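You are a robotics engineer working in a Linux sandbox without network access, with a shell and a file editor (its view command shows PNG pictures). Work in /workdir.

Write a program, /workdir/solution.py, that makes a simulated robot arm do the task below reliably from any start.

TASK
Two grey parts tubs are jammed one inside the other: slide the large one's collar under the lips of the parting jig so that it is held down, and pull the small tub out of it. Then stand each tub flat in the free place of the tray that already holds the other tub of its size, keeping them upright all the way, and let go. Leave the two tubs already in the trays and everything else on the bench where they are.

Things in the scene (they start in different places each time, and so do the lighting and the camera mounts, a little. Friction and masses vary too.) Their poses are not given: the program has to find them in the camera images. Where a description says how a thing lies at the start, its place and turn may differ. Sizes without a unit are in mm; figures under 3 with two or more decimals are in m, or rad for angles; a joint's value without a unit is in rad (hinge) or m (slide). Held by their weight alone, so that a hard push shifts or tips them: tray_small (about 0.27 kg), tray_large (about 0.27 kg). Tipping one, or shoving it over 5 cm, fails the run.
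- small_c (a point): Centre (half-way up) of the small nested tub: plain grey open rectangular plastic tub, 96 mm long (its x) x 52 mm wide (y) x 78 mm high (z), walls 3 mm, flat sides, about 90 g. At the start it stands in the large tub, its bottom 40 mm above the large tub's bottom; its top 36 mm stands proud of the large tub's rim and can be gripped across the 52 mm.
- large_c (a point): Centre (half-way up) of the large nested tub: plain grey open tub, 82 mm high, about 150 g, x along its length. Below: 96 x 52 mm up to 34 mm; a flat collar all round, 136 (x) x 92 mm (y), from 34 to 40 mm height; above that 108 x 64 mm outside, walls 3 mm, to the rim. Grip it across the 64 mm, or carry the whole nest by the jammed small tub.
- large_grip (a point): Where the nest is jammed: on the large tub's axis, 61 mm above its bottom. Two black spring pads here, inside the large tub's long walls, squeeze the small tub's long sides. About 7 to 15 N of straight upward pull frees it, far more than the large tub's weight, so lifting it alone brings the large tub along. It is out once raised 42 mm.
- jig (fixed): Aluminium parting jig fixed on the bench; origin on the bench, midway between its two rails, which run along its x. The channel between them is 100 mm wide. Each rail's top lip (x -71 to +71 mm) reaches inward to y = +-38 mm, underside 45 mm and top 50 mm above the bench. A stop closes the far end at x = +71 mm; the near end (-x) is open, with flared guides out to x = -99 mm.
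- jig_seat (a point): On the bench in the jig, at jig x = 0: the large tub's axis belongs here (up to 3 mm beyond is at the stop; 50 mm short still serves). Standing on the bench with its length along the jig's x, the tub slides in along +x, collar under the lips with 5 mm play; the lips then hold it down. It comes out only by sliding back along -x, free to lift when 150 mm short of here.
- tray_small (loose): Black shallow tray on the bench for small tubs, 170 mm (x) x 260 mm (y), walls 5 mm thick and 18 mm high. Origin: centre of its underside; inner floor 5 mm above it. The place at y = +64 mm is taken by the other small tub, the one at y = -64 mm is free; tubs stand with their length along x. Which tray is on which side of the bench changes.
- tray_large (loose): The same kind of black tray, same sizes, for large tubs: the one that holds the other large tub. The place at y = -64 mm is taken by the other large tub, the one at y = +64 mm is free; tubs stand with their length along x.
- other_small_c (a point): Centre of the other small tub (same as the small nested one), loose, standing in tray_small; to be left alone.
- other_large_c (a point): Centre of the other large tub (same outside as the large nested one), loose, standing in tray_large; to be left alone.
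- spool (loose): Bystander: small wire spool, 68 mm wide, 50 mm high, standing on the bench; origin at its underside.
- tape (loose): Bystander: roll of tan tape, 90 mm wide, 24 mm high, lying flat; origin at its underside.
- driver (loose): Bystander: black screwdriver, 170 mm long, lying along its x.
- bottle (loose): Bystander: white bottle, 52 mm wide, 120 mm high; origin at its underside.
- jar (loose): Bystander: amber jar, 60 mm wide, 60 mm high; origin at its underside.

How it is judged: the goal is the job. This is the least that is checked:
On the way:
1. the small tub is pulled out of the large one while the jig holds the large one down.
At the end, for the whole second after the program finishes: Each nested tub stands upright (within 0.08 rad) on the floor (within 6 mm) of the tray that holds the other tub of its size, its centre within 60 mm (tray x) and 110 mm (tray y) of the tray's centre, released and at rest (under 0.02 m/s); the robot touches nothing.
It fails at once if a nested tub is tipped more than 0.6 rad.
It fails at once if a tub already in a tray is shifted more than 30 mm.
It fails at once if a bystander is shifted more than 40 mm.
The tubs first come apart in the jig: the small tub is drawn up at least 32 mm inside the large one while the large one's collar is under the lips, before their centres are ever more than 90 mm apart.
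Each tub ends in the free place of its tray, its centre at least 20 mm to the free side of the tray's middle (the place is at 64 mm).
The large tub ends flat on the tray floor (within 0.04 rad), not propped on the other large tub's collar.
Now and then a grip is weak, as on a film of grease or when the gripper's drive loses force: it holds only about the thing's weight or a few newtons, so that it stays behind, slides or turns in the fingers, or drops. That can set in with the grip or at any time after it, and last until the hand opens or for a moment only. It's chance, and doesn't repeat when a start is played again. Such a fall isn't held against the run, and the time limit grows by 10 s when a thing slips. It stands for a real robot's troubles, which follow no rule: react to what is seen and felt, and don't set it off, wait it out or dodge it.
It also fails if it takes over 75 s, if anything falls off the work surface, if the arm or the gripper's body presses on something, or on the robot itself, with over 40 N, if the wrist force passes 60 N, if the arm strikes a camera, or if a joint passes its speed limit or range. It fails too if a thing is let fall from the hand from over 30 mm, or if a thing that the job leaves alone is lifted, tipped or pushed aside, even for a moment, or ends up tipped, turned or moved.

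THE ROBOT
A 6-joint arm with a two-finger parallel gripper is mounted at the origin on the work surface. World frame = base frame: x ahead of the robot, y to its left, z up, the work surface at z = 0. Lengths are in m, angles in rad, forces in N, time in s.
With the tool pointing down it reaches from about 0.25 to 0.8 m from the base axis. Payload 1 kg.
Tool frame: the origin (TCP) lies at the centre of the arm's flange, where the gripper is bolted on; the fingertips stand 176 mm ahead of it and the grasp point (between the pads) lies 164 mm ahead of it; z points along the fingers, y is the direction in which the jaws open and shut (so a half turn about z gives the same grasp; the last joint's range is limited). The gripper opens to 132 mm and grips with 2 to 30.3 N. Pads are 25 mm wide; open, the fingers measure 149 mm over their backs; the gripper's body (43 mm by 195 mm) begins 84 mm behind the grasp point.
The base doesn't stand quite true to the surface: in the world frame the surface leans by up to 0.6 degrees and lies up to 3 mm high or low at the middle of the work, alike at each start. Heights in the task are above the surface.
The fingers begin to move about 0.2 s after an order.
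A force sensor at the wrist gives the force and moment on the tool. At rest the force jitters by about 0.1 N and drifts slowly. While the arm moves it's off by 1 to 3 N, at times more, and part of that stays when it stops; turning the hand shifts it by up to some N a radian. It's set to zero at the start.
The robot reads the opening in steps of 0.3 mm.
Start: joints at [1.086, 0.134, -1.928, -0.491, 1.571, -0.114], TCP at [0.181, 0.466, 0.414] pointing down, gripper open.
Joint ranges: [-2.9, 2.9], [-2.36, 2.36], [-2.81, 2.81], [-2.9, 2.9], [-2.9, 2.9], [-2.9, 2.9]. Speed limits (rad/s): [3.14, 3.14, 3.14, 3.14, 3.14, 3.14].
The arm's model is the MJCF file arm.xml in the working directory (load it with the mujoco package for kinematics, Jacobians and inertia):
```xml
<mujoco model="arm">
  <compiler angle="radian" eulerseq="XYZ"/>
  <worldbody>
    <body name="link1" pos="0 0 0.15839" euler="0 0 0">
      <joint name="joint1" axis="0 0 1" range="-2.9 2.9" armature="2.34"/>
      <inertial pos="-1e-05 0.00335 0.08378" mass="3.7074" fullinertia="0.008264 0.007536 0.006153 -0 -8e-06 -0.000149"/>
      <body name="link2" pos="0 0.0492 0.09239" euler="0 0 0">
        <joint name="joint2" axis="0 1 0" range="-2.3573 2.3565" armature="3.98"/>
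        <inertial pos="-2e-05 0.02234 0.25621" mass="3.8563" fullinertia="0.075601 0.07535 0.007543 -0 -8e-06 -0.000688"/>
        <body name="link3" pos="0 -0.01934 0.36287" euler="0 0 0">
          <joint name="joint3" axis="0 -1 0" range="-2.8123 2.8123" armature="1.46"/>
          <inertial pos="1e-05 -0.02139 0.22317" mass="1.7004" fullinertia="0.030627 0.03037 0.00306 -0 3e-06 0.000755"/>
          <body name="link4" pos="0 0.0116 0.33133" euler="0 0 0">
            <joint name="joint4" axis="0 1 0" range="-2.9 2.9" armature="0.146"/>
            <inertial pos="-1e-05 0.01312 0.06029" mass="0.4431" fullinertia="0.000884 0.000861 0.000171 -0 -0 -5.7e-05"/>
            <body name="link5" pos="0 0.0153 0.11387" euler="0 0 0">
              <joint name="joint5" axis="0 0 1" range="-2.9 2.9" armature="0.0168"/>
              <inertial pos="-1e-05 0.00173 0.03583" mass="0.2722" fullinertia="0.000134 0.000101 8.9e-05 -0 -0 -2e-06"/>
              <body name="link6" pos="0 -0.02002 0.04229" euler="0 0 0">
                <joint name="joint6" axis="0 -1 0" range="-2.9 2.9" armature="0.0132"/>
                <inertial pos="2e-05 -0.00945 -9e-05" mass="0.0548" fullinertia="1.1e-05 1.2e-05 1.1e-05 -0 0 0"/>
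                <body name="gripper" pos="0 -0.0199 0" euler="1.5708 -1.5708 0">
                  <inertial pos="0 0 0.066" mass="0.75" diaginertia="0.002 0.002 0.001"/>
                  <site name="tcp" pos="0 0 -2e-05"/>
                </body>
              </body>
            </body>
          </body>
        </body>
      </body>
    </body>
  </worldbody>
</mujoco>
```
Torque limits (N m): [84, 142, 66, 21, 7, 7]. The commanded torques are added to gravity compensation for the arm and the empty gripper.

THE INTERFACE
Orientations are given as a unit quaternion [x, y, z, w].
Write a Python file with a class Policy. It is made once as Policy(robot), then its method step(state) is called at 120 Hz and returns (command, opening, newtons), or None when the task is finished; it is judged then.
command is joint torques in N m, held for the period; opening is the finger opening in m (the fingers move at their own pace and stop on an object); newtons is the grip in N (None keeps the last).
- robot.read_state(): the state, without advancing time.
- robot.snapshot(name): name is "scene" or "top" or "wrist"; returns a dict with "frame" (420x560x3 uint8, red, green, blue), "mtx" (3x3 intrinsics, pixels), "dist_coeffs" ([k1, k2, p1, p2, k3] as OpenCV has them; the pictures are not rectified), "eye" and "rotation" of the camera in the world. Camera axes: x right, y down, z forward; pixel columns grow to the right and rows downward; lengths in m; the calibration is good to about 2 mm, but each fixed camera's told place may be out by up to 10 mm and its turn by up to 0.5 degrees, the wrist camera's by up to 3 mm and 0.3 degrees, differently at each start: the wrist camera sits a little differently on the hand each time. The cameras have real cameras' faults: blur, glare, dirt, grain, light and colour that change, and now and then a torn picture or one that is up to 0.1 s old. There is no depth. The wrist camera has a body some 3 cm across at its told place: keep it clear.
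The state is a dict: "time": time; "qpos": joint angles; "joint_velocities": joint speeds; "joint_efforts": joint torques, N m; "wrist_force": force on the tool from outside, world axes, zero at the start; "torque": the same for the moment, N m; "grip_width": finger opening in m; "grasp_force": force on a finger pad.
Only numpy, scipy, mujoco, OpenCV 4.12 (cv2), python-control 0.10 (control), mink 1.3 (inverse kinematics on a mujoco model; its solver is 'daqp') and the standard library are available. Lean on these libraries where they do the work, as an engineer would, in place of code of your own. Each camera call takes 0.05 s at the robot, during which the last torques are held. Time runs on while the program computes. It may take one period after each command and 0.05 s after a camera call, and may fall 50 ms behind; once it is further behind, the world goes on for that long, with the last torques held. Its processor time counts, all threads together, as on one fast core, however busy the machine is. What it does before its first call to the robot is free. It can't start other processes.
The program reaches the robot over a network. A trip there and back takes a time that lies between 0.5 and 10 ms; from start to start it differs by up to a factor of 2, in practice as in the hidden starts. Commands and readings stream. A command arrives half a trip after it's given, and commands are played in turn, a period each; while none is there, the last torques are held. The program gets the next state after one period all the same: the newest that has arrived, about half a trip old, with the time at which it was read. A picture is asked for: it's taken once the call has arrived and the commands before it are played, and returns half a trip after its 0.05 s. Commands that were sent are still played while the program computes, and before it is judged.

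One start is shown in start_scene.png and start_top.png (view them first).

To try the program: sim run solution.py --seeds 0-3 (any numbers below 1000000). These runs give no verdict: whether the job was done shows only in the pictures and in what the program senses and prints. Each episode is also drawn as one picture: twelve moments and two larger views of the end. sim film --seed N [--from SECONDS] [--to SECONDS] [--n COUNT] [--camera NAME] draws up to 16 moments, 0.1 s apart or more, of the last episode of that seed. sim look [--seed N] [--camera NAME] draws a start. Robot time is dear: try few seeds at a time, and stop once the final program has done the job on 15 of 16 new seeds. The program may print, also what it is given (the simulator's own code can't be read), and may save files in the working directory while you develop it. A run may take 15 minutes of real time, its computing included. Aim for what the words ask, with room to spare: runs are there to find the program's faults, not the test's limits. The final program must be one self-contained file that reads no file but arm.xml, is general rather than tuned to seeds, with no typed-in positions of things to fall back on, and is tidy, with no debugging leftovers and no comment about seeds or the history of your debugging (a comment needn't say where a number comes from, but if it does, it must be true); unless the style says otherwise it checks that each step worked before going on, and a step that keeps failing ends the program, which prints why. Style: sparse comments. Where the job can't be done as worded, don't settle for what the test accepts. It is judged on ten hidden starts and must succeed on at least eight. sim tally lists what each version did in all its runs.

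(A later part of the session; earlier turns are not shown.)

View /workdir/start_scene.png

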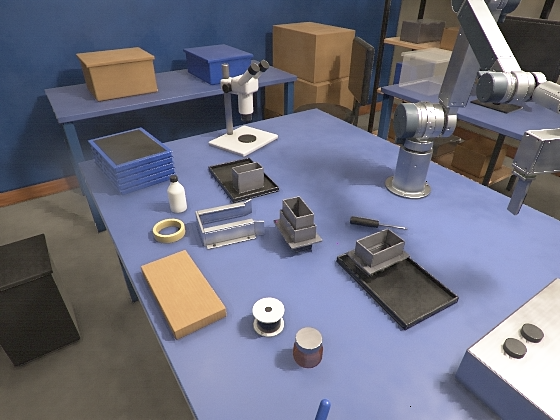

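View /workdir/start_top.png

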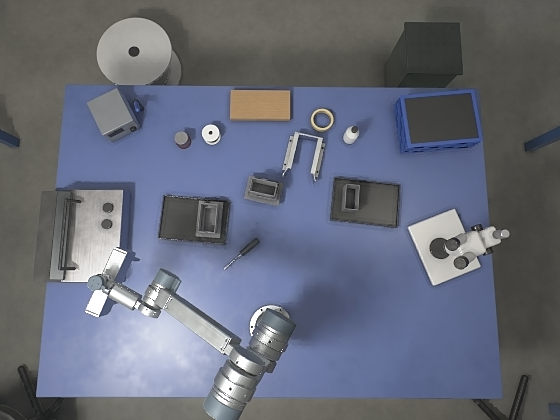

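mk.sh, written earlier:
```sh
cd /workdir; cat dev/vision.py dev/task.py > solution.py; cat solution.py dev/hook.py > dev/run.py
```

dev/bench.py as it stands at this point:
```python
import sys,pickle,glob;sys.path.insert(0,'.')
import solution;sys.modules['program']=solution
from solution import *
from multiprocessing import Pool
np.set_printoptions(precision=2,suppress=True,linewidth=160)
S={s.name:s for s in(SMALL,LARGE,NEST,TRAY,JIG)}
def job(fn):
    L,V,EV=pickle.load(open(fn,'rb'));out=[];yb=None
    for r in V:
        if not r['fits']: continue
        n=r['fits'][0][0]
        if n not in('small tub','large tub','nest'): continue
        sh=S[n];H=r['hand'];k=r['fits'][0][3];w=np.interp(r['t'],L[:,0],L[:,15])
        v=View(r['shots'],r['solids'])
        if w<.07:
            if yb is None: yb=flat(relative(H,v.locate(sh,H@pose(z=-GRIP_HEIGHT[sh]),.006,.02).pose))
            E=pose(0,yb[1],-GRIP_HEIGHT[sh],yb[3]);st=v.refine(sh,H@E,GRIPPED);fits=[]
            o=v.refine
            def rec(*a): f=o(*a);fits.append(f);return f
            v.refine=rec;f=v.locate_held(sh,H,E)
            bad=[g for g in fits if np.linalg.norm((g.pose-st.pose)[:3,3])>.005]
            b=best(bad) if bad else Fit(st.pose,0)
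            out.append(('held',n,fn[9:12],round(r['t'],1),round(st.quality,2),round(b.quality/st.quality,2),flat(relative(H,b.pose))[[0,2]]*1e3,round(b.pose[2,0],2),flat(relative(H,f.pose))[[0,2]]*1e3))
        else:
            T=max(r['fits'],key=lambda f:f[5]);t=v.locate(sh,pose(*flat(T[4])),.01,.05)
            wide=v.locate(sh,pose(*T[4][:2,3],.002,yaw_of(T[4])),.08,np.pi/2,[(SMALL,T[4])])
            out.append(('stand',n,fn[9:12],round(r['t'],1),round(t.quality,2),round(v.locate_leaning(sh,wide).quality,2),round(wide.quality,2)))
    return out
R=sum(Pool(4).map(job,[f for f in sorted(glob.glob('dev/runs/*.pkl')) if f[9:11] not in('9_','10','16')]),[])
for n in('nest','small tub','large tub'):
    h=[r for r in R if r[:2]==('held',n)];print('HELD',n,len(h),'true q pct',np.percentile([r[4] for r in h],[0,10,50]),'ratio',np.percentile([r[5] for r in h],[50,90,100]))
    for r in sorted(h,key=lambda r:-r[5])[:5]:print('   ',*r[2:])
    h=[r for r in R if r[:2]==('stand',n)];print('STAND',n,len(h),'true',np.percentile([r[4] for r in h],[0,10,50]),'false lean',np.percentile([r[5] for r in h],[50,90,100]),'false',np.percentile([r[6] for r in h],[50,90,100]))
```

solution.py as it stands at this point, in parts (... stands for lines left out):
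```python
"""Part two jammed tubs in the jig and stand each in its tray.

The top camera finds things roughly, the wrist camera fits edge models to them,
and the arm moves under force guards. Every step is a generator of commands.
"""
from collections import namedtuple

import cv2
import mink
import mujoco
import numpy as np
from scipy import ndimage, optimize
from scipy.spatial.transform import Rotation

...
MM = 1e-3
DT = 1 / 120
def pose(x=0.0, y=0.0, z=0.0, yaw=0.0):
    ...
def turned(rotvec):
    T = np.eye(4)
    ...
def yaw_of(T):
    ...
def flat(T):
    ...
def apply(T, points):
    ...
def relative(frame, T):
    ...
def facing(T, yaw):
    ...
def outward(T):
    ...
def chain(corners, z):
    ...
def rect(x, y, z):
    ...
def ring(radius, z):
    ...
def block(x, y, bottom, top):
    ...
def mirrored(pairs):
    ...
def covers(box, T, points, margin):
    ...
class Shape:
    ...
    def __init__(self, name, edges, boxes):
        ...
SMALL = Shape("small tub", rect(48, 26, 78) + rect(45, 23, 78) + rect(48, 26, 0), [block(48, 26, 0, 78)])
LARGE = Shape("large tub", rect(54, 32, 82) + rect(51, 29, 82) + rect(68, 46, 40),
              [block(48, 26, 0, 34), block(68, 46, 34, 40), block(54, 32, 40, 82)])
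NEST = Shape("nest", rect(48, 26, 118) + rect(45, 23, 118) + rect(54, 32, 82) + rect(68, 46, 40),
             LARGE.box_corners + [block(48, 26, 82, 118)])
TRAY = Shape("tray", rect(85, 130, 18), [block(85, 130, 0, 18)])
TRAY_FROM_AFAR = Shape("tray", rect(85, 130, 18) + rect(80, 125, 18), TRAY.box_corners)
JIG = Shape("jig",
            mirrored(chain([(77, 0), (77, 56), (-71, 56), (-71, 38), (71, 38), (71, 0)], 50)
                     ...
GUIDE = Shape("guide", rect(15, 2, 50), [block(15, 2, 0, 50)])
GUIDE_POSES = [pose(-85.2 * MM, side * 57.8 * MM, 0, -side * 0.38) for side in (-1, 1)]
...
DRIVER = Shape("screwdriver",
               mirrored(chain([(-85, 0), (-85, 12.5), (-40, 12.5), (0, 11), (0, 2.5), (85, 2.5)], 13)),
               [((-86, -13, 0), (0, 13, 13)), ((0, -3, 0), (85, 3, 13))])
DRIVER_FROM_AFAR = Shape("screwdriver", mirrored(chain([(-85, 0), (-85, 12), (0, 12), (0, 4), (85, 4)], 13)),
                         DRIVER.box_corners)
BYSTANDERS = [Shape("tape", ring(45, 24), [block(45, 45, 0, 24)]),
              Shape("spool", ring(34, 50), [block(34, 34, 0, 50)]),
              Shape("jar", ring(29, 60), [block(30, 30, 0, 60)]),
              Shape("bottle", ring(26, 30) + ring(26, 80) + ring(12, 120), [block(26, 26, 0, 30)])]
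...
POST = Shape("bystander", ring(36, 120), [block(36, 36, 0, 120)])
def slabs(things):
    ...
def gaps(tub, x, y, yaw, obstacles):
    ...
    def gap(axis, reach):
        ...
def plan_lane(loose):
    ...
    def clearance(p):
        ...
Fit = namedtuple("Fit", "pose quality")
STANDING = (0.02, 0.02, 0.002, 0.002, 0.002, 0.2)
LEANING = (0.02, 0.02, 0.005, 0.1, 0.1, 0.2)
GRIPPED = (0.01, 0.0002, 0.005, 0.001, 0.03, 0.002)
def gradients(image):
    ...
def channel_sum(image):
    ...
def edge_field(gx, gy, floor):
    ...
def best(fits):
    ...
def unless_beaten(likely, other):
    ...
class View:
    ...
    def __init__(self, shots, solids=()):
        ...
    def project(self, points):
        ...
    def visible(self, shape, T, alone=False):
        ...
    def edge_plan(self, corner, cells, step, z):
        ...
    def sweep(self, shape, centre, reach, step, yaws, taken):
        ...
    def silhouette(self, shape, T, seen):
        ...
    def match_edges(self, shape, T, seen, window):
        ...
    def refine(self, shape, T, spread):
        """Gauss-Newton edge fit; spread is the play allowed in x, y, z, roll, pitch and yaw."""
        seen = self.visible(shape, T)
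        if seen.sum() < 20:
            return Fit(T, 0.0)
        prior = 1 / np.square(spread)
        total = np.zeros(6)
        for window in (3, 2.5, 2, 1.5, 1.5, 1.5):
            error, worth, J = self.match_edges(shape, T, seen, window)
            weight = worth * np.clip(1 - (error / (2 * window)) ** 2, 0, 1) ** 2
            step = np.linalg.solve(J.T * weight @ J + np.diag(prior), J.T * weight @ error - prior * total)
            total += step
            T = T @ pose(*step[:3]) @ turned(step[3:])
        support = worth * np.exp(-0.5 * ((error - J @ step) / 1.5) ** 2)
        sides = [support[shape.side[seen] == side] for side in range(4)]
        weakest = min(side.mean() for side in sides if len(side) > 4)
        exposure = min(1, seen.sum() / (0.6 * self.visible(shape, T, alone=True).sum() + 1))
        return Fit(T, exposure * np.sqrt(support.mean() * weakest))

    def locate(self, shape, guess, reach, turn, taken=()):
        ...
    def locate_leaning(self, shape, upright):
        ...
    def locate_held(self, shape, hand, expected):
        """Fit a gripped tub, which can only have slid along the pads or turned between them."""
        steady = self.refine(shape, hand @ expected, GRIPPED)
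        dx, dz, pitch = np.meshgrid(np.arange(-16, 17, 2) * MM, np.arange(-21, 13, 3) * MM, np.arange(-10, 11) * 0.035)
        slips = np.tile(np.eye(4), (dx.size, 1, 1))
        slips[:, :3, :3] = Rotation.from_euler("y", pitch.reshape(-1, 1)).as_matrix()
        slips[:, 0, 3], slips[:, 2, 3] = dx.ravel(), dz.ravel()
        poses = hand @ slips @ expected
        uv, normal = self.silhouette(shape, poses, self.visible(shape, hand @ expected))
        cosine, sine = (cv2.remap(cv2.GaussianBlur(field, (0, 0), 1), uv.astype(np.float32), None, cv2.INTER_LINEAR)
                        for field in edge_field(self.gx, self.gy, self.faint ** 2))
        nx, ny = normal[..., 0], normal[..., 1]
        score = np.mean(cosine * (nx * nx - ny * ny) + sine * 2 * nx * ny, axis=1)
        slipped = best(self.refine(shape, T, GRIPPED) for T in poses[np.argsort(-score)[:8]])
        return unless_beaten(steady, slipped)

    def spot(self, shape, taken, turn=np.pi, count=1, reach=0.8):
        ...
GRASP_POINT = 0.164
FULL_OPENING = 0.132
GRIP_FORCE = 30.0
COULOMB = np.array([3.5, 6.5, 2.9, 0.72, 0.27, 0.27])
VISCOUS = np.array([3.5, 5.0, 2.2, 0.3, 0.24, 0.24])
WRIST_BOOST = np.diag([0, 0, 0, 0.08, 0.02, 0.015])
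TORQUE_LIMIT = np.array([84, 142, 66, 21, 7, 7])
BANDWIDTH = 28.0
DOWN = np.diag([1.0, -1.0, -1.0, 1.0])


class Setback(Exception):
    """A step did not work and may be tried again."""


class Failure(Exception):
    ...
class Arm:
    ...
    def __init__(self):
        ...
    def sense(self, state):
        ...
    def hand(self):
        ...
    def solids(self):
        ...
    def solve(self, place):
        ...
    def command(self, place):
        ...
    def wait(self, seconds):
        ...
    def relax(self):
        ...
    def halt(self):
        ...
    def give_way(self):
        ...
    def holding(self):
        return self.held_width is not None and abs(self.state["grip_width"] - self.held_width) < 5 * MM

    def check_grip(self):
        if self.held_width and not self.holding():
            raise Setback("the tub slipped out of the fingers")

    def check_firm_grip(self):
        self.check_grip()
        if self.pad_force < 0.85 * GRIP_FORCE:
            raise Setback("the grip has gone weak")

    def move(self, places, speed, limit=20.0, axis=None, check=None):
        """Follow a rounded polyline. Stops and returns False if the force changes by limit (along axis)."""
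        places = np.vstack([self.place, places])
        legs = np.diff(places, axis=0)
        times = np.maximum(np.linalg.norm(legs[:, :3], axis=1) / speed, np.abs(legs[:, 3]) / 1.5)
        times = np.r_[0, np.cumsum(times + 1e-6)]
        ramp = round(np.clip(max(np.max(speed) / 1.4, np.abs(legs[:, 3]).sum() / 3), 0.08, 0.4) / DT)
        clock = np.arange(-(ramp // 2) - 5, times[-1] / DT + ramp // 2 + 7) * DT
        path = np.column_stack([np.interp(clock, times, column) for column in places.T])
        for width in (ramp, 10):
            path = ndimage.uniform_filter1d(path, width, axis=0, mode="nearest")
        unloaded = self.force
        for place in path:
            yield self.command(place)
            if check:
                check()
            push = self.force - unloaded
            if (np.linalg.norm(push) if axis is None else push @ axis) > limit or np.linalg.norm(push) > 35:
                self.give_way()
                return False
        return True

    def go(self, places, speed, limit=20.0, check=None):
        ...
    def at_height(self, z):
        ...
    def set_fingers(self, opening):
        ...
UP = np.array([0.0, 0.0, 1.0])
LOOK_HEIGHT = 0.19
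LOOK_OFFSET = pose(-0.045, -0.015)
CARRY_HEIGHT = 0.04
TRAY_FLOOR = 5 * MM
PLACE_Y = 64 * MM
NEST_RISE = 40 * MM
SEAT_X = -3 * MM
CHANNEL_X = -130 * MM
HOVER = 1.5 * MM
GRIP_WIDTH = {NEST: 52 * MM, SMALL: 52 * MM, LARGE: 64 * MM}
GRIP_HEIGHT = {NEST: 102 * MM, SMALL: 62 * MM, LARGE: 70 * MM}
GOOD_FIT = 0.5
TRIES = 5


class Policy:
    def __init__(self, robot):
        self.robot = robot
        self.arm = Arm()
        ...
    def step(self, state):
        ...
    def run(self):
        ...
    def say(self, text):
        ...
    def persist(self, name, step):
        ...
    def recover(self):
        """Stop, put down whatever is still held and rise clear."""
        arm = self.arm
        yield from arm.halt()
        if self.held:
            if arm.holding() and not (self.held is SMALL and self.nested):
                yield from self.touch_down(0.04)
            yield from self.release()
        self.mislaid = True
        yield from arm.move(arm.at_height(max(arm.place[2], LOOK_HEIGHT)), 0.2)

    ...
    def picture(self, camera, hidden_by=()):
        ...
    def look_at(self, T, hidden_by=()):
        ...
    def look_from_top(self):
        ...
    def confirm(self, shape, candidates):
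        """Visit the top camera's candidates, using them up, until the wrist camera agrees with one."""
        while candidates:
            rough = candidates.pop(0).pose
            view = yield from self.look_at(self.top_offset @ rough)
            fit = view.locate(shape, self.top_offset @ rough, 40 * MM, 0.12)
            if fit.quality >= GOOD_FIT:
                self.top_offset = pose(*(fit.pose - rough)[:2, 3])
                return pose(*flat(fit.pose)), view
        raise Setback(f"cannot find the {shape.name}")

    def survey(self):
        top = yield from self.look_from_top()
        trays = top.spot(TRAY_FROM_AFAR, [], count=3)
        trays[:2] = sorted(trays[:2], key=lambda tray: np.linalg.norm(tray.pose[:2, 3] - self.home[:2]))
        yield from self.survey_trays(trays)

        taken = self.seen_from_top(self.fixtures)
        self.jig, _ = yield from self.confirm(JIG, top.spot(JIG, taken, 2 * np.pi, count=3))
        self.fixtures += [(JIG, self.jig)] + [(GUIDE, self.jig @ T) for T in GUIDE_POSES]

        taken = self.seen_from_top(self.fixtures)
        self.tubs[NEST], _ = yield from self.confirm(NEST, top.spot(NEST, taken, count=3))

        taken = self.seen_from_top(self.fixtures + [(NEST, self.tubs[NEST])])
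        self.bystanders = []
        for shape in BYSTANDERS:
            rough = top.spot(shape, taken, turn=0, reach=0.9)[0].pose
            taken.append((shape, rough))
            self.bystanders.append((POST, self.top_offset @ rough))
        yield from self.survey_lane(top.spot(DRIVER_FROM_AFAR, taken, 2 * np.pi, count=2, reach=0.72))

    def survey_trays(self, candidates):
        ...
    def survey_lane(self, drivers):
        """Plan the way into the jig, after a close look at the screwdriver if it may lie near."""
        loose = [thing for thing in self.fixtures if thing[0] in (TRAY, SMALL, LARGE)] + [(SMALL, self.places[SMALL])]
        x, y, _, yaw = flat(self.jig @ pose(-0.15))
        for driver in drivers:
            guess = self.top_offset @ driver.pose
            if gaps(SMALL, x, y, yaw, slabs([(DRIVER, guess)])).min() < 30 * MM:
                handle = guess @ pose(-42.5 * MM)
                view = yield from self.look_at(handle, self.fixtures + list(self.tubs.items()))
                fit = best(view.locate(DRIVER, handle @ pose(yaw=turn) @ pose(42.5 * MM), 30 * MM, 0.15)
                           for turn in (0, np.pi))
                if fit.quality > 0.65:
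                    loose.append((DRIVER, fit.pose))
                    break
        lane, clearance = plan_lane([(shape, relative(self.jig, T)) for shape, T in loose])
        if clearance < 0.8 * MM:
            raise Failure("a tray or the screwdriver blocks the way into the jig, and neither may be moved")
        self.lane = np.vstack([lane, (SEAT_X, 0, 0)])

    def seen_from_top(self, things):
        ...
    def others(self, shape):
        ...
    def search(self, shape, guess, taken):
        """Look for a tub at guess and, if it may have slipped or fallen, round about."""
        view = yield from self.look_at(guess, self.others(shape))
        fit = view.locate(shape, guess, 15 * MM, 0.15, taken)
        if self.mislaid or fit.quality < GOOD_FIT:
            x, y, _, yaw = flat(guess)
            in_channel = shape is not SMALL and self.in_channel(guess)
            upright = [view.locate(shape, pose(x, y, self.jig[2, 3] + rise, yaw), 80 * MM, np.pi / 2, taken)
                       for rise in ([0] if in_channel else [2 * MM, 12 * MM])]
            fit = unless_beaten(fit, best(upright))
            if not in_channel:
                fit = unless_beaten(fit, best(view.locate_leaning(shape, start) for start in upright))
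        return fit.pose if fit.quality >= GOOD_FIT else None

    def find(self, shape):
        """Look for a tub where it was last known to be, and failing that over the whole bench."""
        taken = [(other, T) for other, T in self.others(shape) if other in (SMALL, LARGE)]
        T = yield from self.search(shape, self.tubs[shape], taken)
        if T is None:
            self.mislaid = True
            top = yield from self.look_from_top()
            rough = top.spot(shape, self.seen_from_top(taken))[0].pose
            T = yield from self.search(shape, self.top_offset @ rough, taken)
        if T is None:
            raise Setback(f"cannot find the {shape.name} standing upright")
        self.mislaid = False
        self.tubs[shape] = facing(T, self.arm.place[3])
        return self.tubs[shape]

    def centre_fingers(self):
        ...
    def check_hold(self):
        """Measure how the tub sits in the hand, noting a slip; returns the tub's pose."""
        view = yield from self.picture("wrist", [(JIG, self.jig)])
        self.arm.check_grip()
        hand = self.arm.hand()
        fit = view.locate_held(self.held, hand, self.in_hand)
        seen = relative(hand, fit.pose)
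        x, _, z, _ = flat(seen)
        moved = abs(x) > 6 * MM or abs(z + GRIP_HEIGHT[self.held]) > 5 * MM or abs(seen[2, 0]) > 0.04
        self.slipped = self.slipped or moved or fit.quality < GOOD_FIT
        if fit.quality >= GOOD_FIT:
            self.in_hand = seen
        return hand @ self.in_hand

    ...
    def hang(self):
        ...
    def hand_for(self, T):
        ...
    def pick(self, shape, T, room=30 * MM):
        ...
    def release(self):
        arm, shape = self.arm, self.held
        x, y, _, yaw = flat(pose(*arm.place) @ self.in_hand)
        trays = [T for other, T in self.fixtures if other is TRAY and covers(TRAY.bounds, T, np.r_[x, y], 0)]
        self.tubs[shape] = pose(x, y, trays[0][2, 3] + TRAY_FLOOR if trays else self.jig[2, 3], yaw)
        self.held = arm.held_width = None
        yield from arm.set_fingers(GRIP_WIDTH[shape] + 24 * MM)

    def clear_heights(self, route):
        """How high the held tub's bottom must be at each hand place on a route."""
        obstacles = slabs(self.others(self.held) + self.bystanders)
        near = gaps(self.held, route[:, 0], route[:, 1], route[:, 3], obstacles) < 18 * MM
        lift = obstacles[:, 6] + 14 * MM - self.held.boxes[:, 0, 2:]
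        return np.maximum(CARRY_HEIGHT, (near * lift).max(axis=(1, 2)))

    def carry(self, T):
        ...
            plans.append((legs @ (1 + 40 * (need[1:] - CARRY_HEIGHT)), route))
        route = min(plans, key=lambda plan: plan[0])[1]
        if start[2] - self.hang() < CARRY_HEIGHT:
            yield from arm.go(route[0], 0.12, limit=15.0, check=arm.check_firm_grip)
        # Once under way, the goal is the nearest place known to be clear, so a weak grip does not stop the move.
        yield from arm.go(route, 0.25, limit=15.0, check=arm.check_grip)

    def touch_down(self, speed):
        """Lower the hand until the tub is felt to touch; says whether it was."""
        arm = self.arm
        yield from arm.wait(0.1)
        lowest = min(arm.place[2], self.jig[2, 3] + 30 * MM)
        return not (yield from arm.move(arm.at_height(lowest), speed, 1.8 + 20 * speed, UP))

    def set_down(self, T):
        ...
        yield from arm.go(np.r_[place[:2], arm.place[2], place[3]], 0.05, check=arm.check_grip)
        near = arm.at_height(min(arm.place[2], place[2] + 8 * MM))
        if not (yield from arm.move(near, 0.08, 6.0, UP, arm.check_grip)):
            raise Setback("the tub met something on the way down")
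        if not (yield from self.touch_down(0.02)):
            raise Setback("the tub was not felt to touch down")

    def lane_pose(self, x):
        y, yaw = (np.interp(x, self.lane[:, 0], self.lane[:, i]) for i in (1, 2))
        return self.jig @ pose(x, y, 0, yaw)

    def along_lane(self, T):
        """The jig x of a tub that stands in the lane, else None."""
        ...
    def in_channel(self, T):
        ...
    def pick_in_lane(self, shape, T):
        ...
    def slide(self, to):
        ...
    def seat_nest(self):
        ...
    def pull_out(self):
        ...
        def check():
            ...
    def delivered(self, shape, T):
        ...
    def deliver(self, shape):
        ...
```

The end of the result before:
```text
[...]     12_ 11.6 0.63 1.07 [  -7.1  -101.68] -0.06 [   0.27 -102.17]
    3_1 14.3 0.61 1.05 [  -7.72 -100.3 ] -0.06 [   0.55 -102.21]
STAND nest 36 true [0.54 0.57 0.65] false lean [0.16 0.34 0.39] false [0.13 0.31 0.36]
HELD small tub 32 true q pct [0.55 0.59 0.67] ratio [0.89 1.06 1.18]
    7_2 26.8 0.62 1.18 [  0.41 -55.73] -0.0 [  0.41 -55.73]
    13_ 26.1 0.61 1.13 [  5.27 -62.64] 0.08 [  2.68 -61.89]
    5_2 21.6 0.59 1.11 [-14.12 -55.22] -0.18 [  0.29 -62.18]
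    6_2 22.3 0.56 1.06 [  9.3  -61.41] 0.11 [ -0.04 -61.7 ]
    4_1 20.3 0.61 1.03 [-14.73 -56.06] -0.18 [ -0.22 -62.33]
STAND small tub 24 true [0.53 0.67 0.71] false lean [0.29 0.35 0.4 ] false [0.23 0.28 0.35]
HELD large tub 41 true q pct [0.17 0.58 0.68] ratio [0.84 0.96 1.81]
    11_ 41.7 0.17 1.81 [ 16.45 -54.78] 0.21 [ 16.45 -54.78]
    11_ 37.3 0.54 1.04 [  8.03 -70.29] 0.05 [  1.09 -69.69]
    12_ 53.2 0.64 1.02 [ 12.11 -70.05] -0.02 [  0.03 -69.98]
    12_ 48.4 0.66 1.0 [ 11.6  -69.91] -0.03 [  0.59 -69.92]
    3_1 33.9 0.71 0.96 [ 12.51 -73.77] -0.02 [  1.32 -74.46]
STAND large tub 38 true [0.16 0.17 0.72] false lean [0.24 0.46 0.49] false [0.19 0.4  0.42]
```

```bash
cd /workdir; python - <<'E'
def rep(s,a,b):
    assert s.count(a)==1,(a,s.count(a)); return s.replace(a,b)
s=open('dev/vision.py').read()
s=rep(s,"min(side.mean() for side in sides if len(side) > 4)","min((side.mean() for side in sides if len(side) > 8), default=0)")
s=rep(s,'''        """Gauss-Newton edge fit; spread is the play allowed in x, y, z, roll, pitch and yaw."""''','''        """Gauss-Newton edge fit with spread as the play in x, y, z, roll, pitch and yaw.

        The quality, from 0 to 1, is high only if edges are found on all visible sides.
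        """''')
s=rep(s,'''        slipped = best(self.refine(shape, T, GRIPPED) for T in poses[np.argsort(-score)[:8]])
        return unless_beaten(steady, slipped)''','''        fits = [self.refine(shape, T, GRIPPED) for T in poses[np.argsort(-score)[:8]]]
        return unless_beaten(steady, best(Fit(T, quality / (1 + np.linalg.norm((T - steady.pose)[:3, 3]) / 0.06))
                                          for T, quality in fits))''')
s=rep(s,'''        dx, dz, pitch =''','''        if steady.quality > 0.62:
            return steady
        dx, dz, pitch =''')
open('dev/vision.py','w').write(s)

s=open('dev/task.py').read()
s=rep(s,"GOOD_FIT = 0.5\n","GOOD_FIT = 0.42\nSURE_FIT = 0.5\n")
s=rep(s,'''        if self.mislaid or fit.quality < GOOD_FIT:
            x, y''','''        needed = GOOD_FIT
        if self.mislaid or fit.quality < GOOD_FIT:
            needed = SURE_FIT
            x, y''')
s=rep(s,"return fit.pose if fit.quality >= GOOD_FIT else None","return fit.pose if fit.quality >= needed else None")
s=rep(s,"if fit.quality > 0.65:","if fit.quality >= SURE_FIT:")
s=rep(s,'''        if fit.quality >= GOOD_FIT:
            self.in_hand = seen''','''        if not self.slipped:
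            self.in_hand = seen''')
s=rep(s,'''    def check_firm_grip(self):
        self.check_grip()
        if self.pad_force < 0.85 * GRIP_FORCE:
            raise''','''    def weak(self):
        return self.pad_force < 0.85 * GRIP_FORCE

    def check_firm_grip(self):
        self.check_grip()
        if self.weak():
            raise''')
s=rep(s,'''        for place in path:
            yield self.command(place)
''','''        tick, rate = 0.0, 1.0
        while tick < len(path) - 1:
            rate *= np.clip(JOINT_SPEED / (np.abs(self.velocity).max() + 1e-9), 0.9, 1.02)
            rate = min(rate, 1.0)
            tick = min(tick + rate, len(path) - 1)
            i = min(int(tick), len(path) - 2)
            yield self.command(path[i] + (tick - i) * (path[i + 1] - path[i]))
''')
s=rep(s,"BANDWIDTH = 28.0\n","JOINT_SPEED = 1.9\nBANDWIDTH = 28.0\n")
s=rep(s,'''                yield from self.touch_down(0.04)
''','''                yield from self.lower(self.jig[2, 3] + self.held.bounds[1, 2] + 15 * MM, 0.04)
''')
a=s.index("    def touch_down");b=s.index("    def lane_pose")
s=s[:a]+'''    def lower(self, near, speed):
        """Lower the hand briskly to the height near, then at speed until the tub touches; says whether it did."""
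        arm = self.arm
        if arm.place[2] > near and not (yield from arm.move(arm.at_height(near), 0.1, 6.0, UP)):
            return True
        yield from arm.wait(0.1)
        lowest = min(arm.place[2], self.jig[2, 3] + 30 * MM)
        return not (yield from arm.move(arm.at_height(lowest), speed, 1.8 + 20 * speed, UP))

    def set_down(self, T):
        arm = self.arm
        place = self.hand_for(T)
        yield from arm.go(np.r_[place[:2], arm.place[2], place[3]], 0.05, check=arm.check_grip)
        touched = yield from self.lower(place[2] + 8 * MM, 0.02)
        arm.check_grip()
        if not touched:
            raise Setback("the tub was not felt to touch down")

'''+s[b:]
s=rep(s,'''        return not (yield from arm.move(arm.at_height(lowest), speed, 1.8 + 20 * speed, UP))''','''        return not (yield from arm.move(arm.at_height(lowest), speed, 1.8 + 20 * speed, UP, arm.check_grip))''')
s=rep(s,"0.1, 6.0, UP)):","0.1, 6.0, UP, arm.check_grip)):")
s=rep(s,'''        touched = yield from self.lower(place[2] + 8 * MM, 0.02)
        arm.check_grip()
        if not touched:''','''        if not (yield from self.lower(place[2] + 8 * MM, 0.02)):''')
s=rep(s,'''                yield from self.lower(self.jig[2, 3] + self.held.bounds[1, 2] + 15 * MM, 0.04)
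''','''                with suppress(Setback):
                    yield from self.lower(self.jig[2, 3] + self.held.bounds[1, 2] + 15 * MM, 0.04)
''')
a=s.index("    def clear_heights");b=s.index("    def lower(")
s=s[:a]+'''    def plan_route(self, T, obstacles):
        """Hand places up to above T: as low as is safe and, where a short detour allows it, over bare bench."""
        start, end = self.arm.place, self.hand_for(T)
        plans = []
        for detour in (0, 0.05, 0.1, 0.15, 0.2):
            aside = -detour * np.array([np.cos(end[3]), np.sin(end[3]), 0, 0])
            corners = [start, 0.75 * start + 0.25 * end + aside, 0.15 * start + 0.85 * end + aside, end]
            route = np.vstack([start] + [np.linspace(a, b, 17)[1:] for a, b in zip(corners, corners[1:])])
            if detour and np.linalg.norm(route[:, :2], axis=1).min() < 0.28:
                continue
            gap = gaps(self.held, route[:, 0], route[:, 1], route[:, 3], obstacles)
            lift = obstacles[:, 6] + 14 * MM - self.held.boxes[:, 0, 2:]
            need = np.maximum(CARRY_HEIGHT, ((gap < 18 * MM) * lift).max(axis=(1, 2)))
            legs = np.linalg.norm(np.diff(route, axis=0) * (1, 1, 0, 0.08), axis=1)
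            distance = np.r_[0, np.cumsum(legs)]
            route[:, 2] = np.max(need - np.abs(distance[:, None] - distance), axis=1) + self.hang()
            risk = 1 + 40 * (need - CARRY_HEIGHT) + 2 * (gap[:, 0].min(axis=1) < 0)
            plans.append((legs @ risk[1:], route))
        return min(plans, key=lambda plan: plan[0])[1]

    def carry(self, T):
        """Bring the tub above T; a grip that weakens on the way ends the move as soon as the bench below is bare."""
        arm = self.arm
        obstacles = slabs(self.others(self.held) + self.bystanders)
        route = self.plan_route(T, obstacles)

        def check():
            x, y, _, yaw = arm.place
            bare = arm.weak() and gaps(self.held, x, y, yaw, obstacles).min() > 30 * MM
            (arm.check_firm_grip if bare else arm.check_grip)()

        if arm.place[2] - self.hang() < CARRY_HEIGHT:
            yield from arm.go(route[0], 0.12, limit=15.0, check=arm.check_firm_grip)
        yield from arm.go(route, 0.22, limit=15.0, check=check)

'''+s[b:]
s=rep(s,'''        yield from self.survey_lane(top.spot(DRIVER_FROM_AFAR, taken, 2 * np.pi, count=2, reach=0.72))''','''        drivers = [self.top_offset @ fit.pose for fit in top.spot(DRIVER_FROM_AFAR, taken, 2 * np.pi, 2, reach=0.72)]
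        self.bystanders.append((DRIVER, drivers[0]))
        yield from self.survey_lane(drivers)''')
s=rep(s,'''        for driver in drivers:
            guess = self.top_offset @ driver.pose
''','''        for guess in drivers:
''')
s=rep(s,'''            raise Setback(f"cannot find the {shape.name} standing upright")''','''            raise Lost(f"cannot find the {shape.name} standing upright")''')
s=s.replace("raise Lost(","raise Setback(")
open('dev/task.py','w').write(s)
s=open('dev/vision.py').read()
s=rep(s,"from collections import namedtuple\n","from collections import namedtuple\nfrom contextlib import suppress\n")
open('dev/vision.py','w').write(s)
E
sh dev/mk.sh; python -m pyflakes solution.py; python dev/bench.py | grep -v "^   "; cat > dev/bench2.py <<'E'
import sys,pickle,glob;sys.path.insert(0,'.')
import solution;sys.modules['program']=solution
from solution import *
S={s.name:s for s in(SMALL,LARGE,NEST,TRAY,JIG,DRIVER)}
for fn in sorted(glob.glob('dev/runs/*.pkl')):
    L,V,EV=pickle.load(open(fn,'rb'));o=fn[9:12]
    for r in V:
        if r['fits'] and r['fits'][0][0] in('tray','jig','screwdriver'):
            v=View(r['shots'],r['solids']);o+=' |'+r['fits'][0][0]+' '+' '.join(f"{v.locate(S[f[0]],f[1],*f[2]).quality:.2f}" for f in r['fits'])
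    print(o)
E
python dev/bench2.py
```

```text
HELD nest 58 true q pct [0.46 0.53 0.62] ratio [0.   1.02 1.38]
STAND nest 36 true [0.54 0.57 0.65] false lean [0.16 0.34 0.39] false [0.13 0.31 0.36]
HELD small tub 32 true q pct [0.55 0.59 0.67] ratio [0.   1.06 1.18]
STAND small tub 24 true [0.53 0.67 0.71] false lean [0.29 0.35 0.4 ] false [0.23 0.28 0.35]
HELD large tub 41 true q pct [0.17 0.58 0.68] ratio [0.   0.83 1.81]
STAND large tub 38 true [0.16 0.17 0.72] false lean [0.24 0.46 0.49] false [0.19 0.4  0.42]
0_7 |tray 0.67 0.50 0.05 0.77 0.09 |tray 0.64 0.05 0.78 0.14 0.33 |jig 0.80
10_ |tray 0.68 0.09 0.51 0.12 0.70 |tray 0.55 0.88 0.15 0.53 0.19 |jig 0.82
11_ |tray 0.63 0.10 0.73 0.12 0.35 |tray 0.61 0.10 0.55 0.13 0.81 |jig 0.80
12_ |tray 0.70 0.77 0.05 0.51 0.05 |tray 0.71 0.03 0.54 0.07 0.78 |jig 0.84
13_ |tray 0.67 0.09 0.50 0.12 0.69 |tray 0.56 0.88 0.16 0.46 0.19 |jig 0.82
14_ |tray 0.86 0.88 0.04 0.51 0.13 |tray 0.69 0.06 0.47 0.18 0.71 |jig 0.80
15_ |tray 0.69 0.56 0.04 0.82 0.05 |tray 0.73 0.88 0.03 0.50 0.12 |jig 0.84 |screwdriver 0.77 0.46
16_ |tray 0.68 0.04 0.78 0.05 0.43 |tray 0.69 0.02 0.52 0.07 0.83 |jig 0.86
1_1 |tray 0.56 0.08 0.80 0.08 0.49 |tray 0.68 0.44 0.07 0.76 0.09 |jig 0.85
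2_1 |tray 0.71 0.04 0.81 0.07 0.35 |tray 0.68 0.53 0.05 0.74 0.04 |jig 0.83
3_1 |tray 0.69 0.06 0.75 0.20 0.50 |tray 0.76 0.56 0.11 0.71 0.20 |jig 0.75
4_1 |tray 0.63 0.47 0.15 0.78 0.16 |tray 0.78 0.14 0.84 0.20 0.38 |jig 0.84
5_2 |tray 0.69 0.51 0.13 0.77 0.15 |tray 0.76 0.10 0.85 0.20 0.39 |jig 0.84
6_2 |tray 0.75 0.05 0.53 0.19 0.82 |tray 0.85 0.03 0.82 0.04 0.51 |jig 0.82
7_2 |tray 0.63 0.51 0.02 0.73 0.14 |tray 0.81 0.84 0.03 0.38 0.21 |jig 0.77 |screwdriver 0.80 0.43
8_2 |tray 0.69 0.77 0.11 0.39 0.10 |tray 0.67 0.43 0.13 0.71 0.13 |jig 0.80
9_1 |tray 0.86 0.89 0.04 0.51 0.14 |tray 0.71 0.06 0.47 0.18 0.71 |jig 0.81
```

```bash
cd /workdir; sim run dev/run.py --seeds 1000-1007 | grep -v drawn | sed 's/peaks.*limit)//; s/np.float64//g'
```

```text
seed 1000: ran (39.28 s, 1.57 s of it while the program computed)
  : {'wrist_N': 7.56, 'joint_speed': 0.57}
  printed:
     37.7 s  both tubs stand in their trays
    saved 19_17423 weak None lane [-150.    0.    0.] minq 0.58
seed 1001: ran (37.83 s, 3.67 s of it while the program computed)
  : {'wrist_N': 7.05, 'joint_speed': 0.56}
  printed:
     36.3 s  both tubs stand in their trays
    saved 18_17425 weak None lane [-150.    0.    0.] minq 0.51
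seed 1002: ran (35.63 s, 1.53 s of it while the program computed)
  : {'wrist_N': 5.78, 'joint_speed': 0.62}
  printed:
     34.1 s  both tubs stand in their trays
    saved 17_17427 weak None lane [-150.    0.    0.] minq 0.59
seed 1003: ran (43.89 s, 1.87 s of it while the program computed)
  : {'wrist_N': 5.49, 'joint_speed': 0.41}
  printed:
     42.3 s  both tubs stand in their trays
    saved 20_17429 weak None lane [-174.8966   -4.6421   18.7256] minq 0.48
seed 1004: ran (47.07 s, 3.0 s of it while the program computed)
  : {'wrist_N': 5.91, 'joint_speed': 0.54}
  printed:
     13.2 s  seating the nest: the grip has gone weak
     45.5 s  both tubs stand in their trays
    saved 23_27694 weak ((12.9917), (13.6417), (2.983650527894497)) lane [-156.057   -21.0817  334.3298] minq 0.43
seed 1005: ran (41.89 s, 2.59 s of it while the program computed)
  : {'wrist_N': 6.26, 'joint_speed': 0.58}
  printed:
     11.2 s  seating the nest: the grip has gone weak
     40.3 s  both tubs stand in their trays
    saved 24_28829 weak ((10.9583), (11.5917), (2.4983007833361626)) lane [-150.    0.    0.] minq 0.52
seed 1006: ran (42.74 s, 2.55 s of it while the program computed)
  : {'wrist_N': 6.65, 'joint_speed': 0.49}
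  printed:
     13.7 s  seating the nest: the tub does not stand square in front of the jig
     41.2 s  both tubs stand in their trays
    saved 22_28840 weak ((13.4667), (14.3667), (14.224968999624252)) lane [-150.    0.    0.] minq 0.58
seed 1007: ran (41.05 s, 3.33 s of it while the program computed)
  : {'wrist_N': 6.16, 'joint_speed': 0.54}
  printed:
     39.5 s  both tubs stand in their trays
    saved 21_28910 weak None lane [-150.    0.    0.] minq 0.5
8 run
```

```bash
cd /workdir; cat > dev/low.py <<'E'
import sys,pickle,glob;sys.path.insert(0,'.')
import solution;sys.modules['program']=solution
from solution import *
np.set_printoptions(precision=1,suppress=True,linewidth=160)
S={s.name:s for s in(SMALL,LARGE,NEST,TRAY,JIG,DRIVER)};R=[]
for k in range(int(sys.argv[1]),int(sys.argv[2])+1):
    L,V,EV=pickle.load(open(glob.glob(f'dev/runs/{k}_*.pkl')[0],'rb'))
    for r in V:
        if r['fits']:
            n=r['fits'][0][0];f=max([f for f in r['fits'] if f[0]==n],key=lambda f:f[5]);R.append((f[5],k,r,f))
R.sort(key=lambda x:x[0]);ims=[]
for q,k,r,f in R[:12]:
    v=View(r['shots'],r['solids']);im=np.clip((v.image/16)**2-8,0,255).astype('u1')[:,:,::-1].copy();sh=S[f[0]]
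    print(k,round(r['t'],1),f[0],round(q,2),flat(relative(r['hand'],f[4]))*1e3,round(v.faint,1),len(r['fits']))
    for u in v.project(apply(f[4],sh.points[v.visible(sh,f[4])])): cv2.circle(im,tuple(int(x*16) for x in u),10,(0,0,255),-1,cv2.LINE_AA,4)
    ims.append(im[:,30:530])
cv2.imwrite('m.png',np.vstack([np.hstack(ims[i:i+4]) for i in range(0,12,4)]))
E
python dev/low.py 17 24
```

View /workdir/m.png

```text
23 35.4 large tub 0.43 [  0.6  -0.5 -68.4   1.6] 3.3 1
20 22.7 nest 0.48 [   1.    -0.3 -102.1    6. ] 2.7 1
23 26.5 nest 0.49 [   0.7   -0.7 -101.1    1.5] 2.7 1
21 19.0 nest 0.5 [  -0.5    0.8 -102.5   -1.5] 4.2 1
18 18.9 nest 0.51 [   0.3   -1.8 -101.2    5.7] 2.7 1
24 22.4 nest 0.52 [   1.    -0.6 -103.3    3.6] 2.6 1
18 28.7 large tub 0.55 [  0.5  -2.  -69.2   4.2] 2.8 1
17 2.2 tray 0.55 [  35.9   27.4 -191.9   32. ] 3.1 5
23 20.1 nest 0.55 [   0.7   -0.8 -101.5    1.6] 2.7 1
19 2.1 tray 0.56 [  35.2   13.7 -195.8   24. ] 3.5 5
21 24.0 small tub 0.56 [ -0.6   1.1 -62.3  -0.6] 4.3 1
23 28.0 small tub 0.57 [  0.8  -0.7 -61.1   2.2] 2.7 1
```

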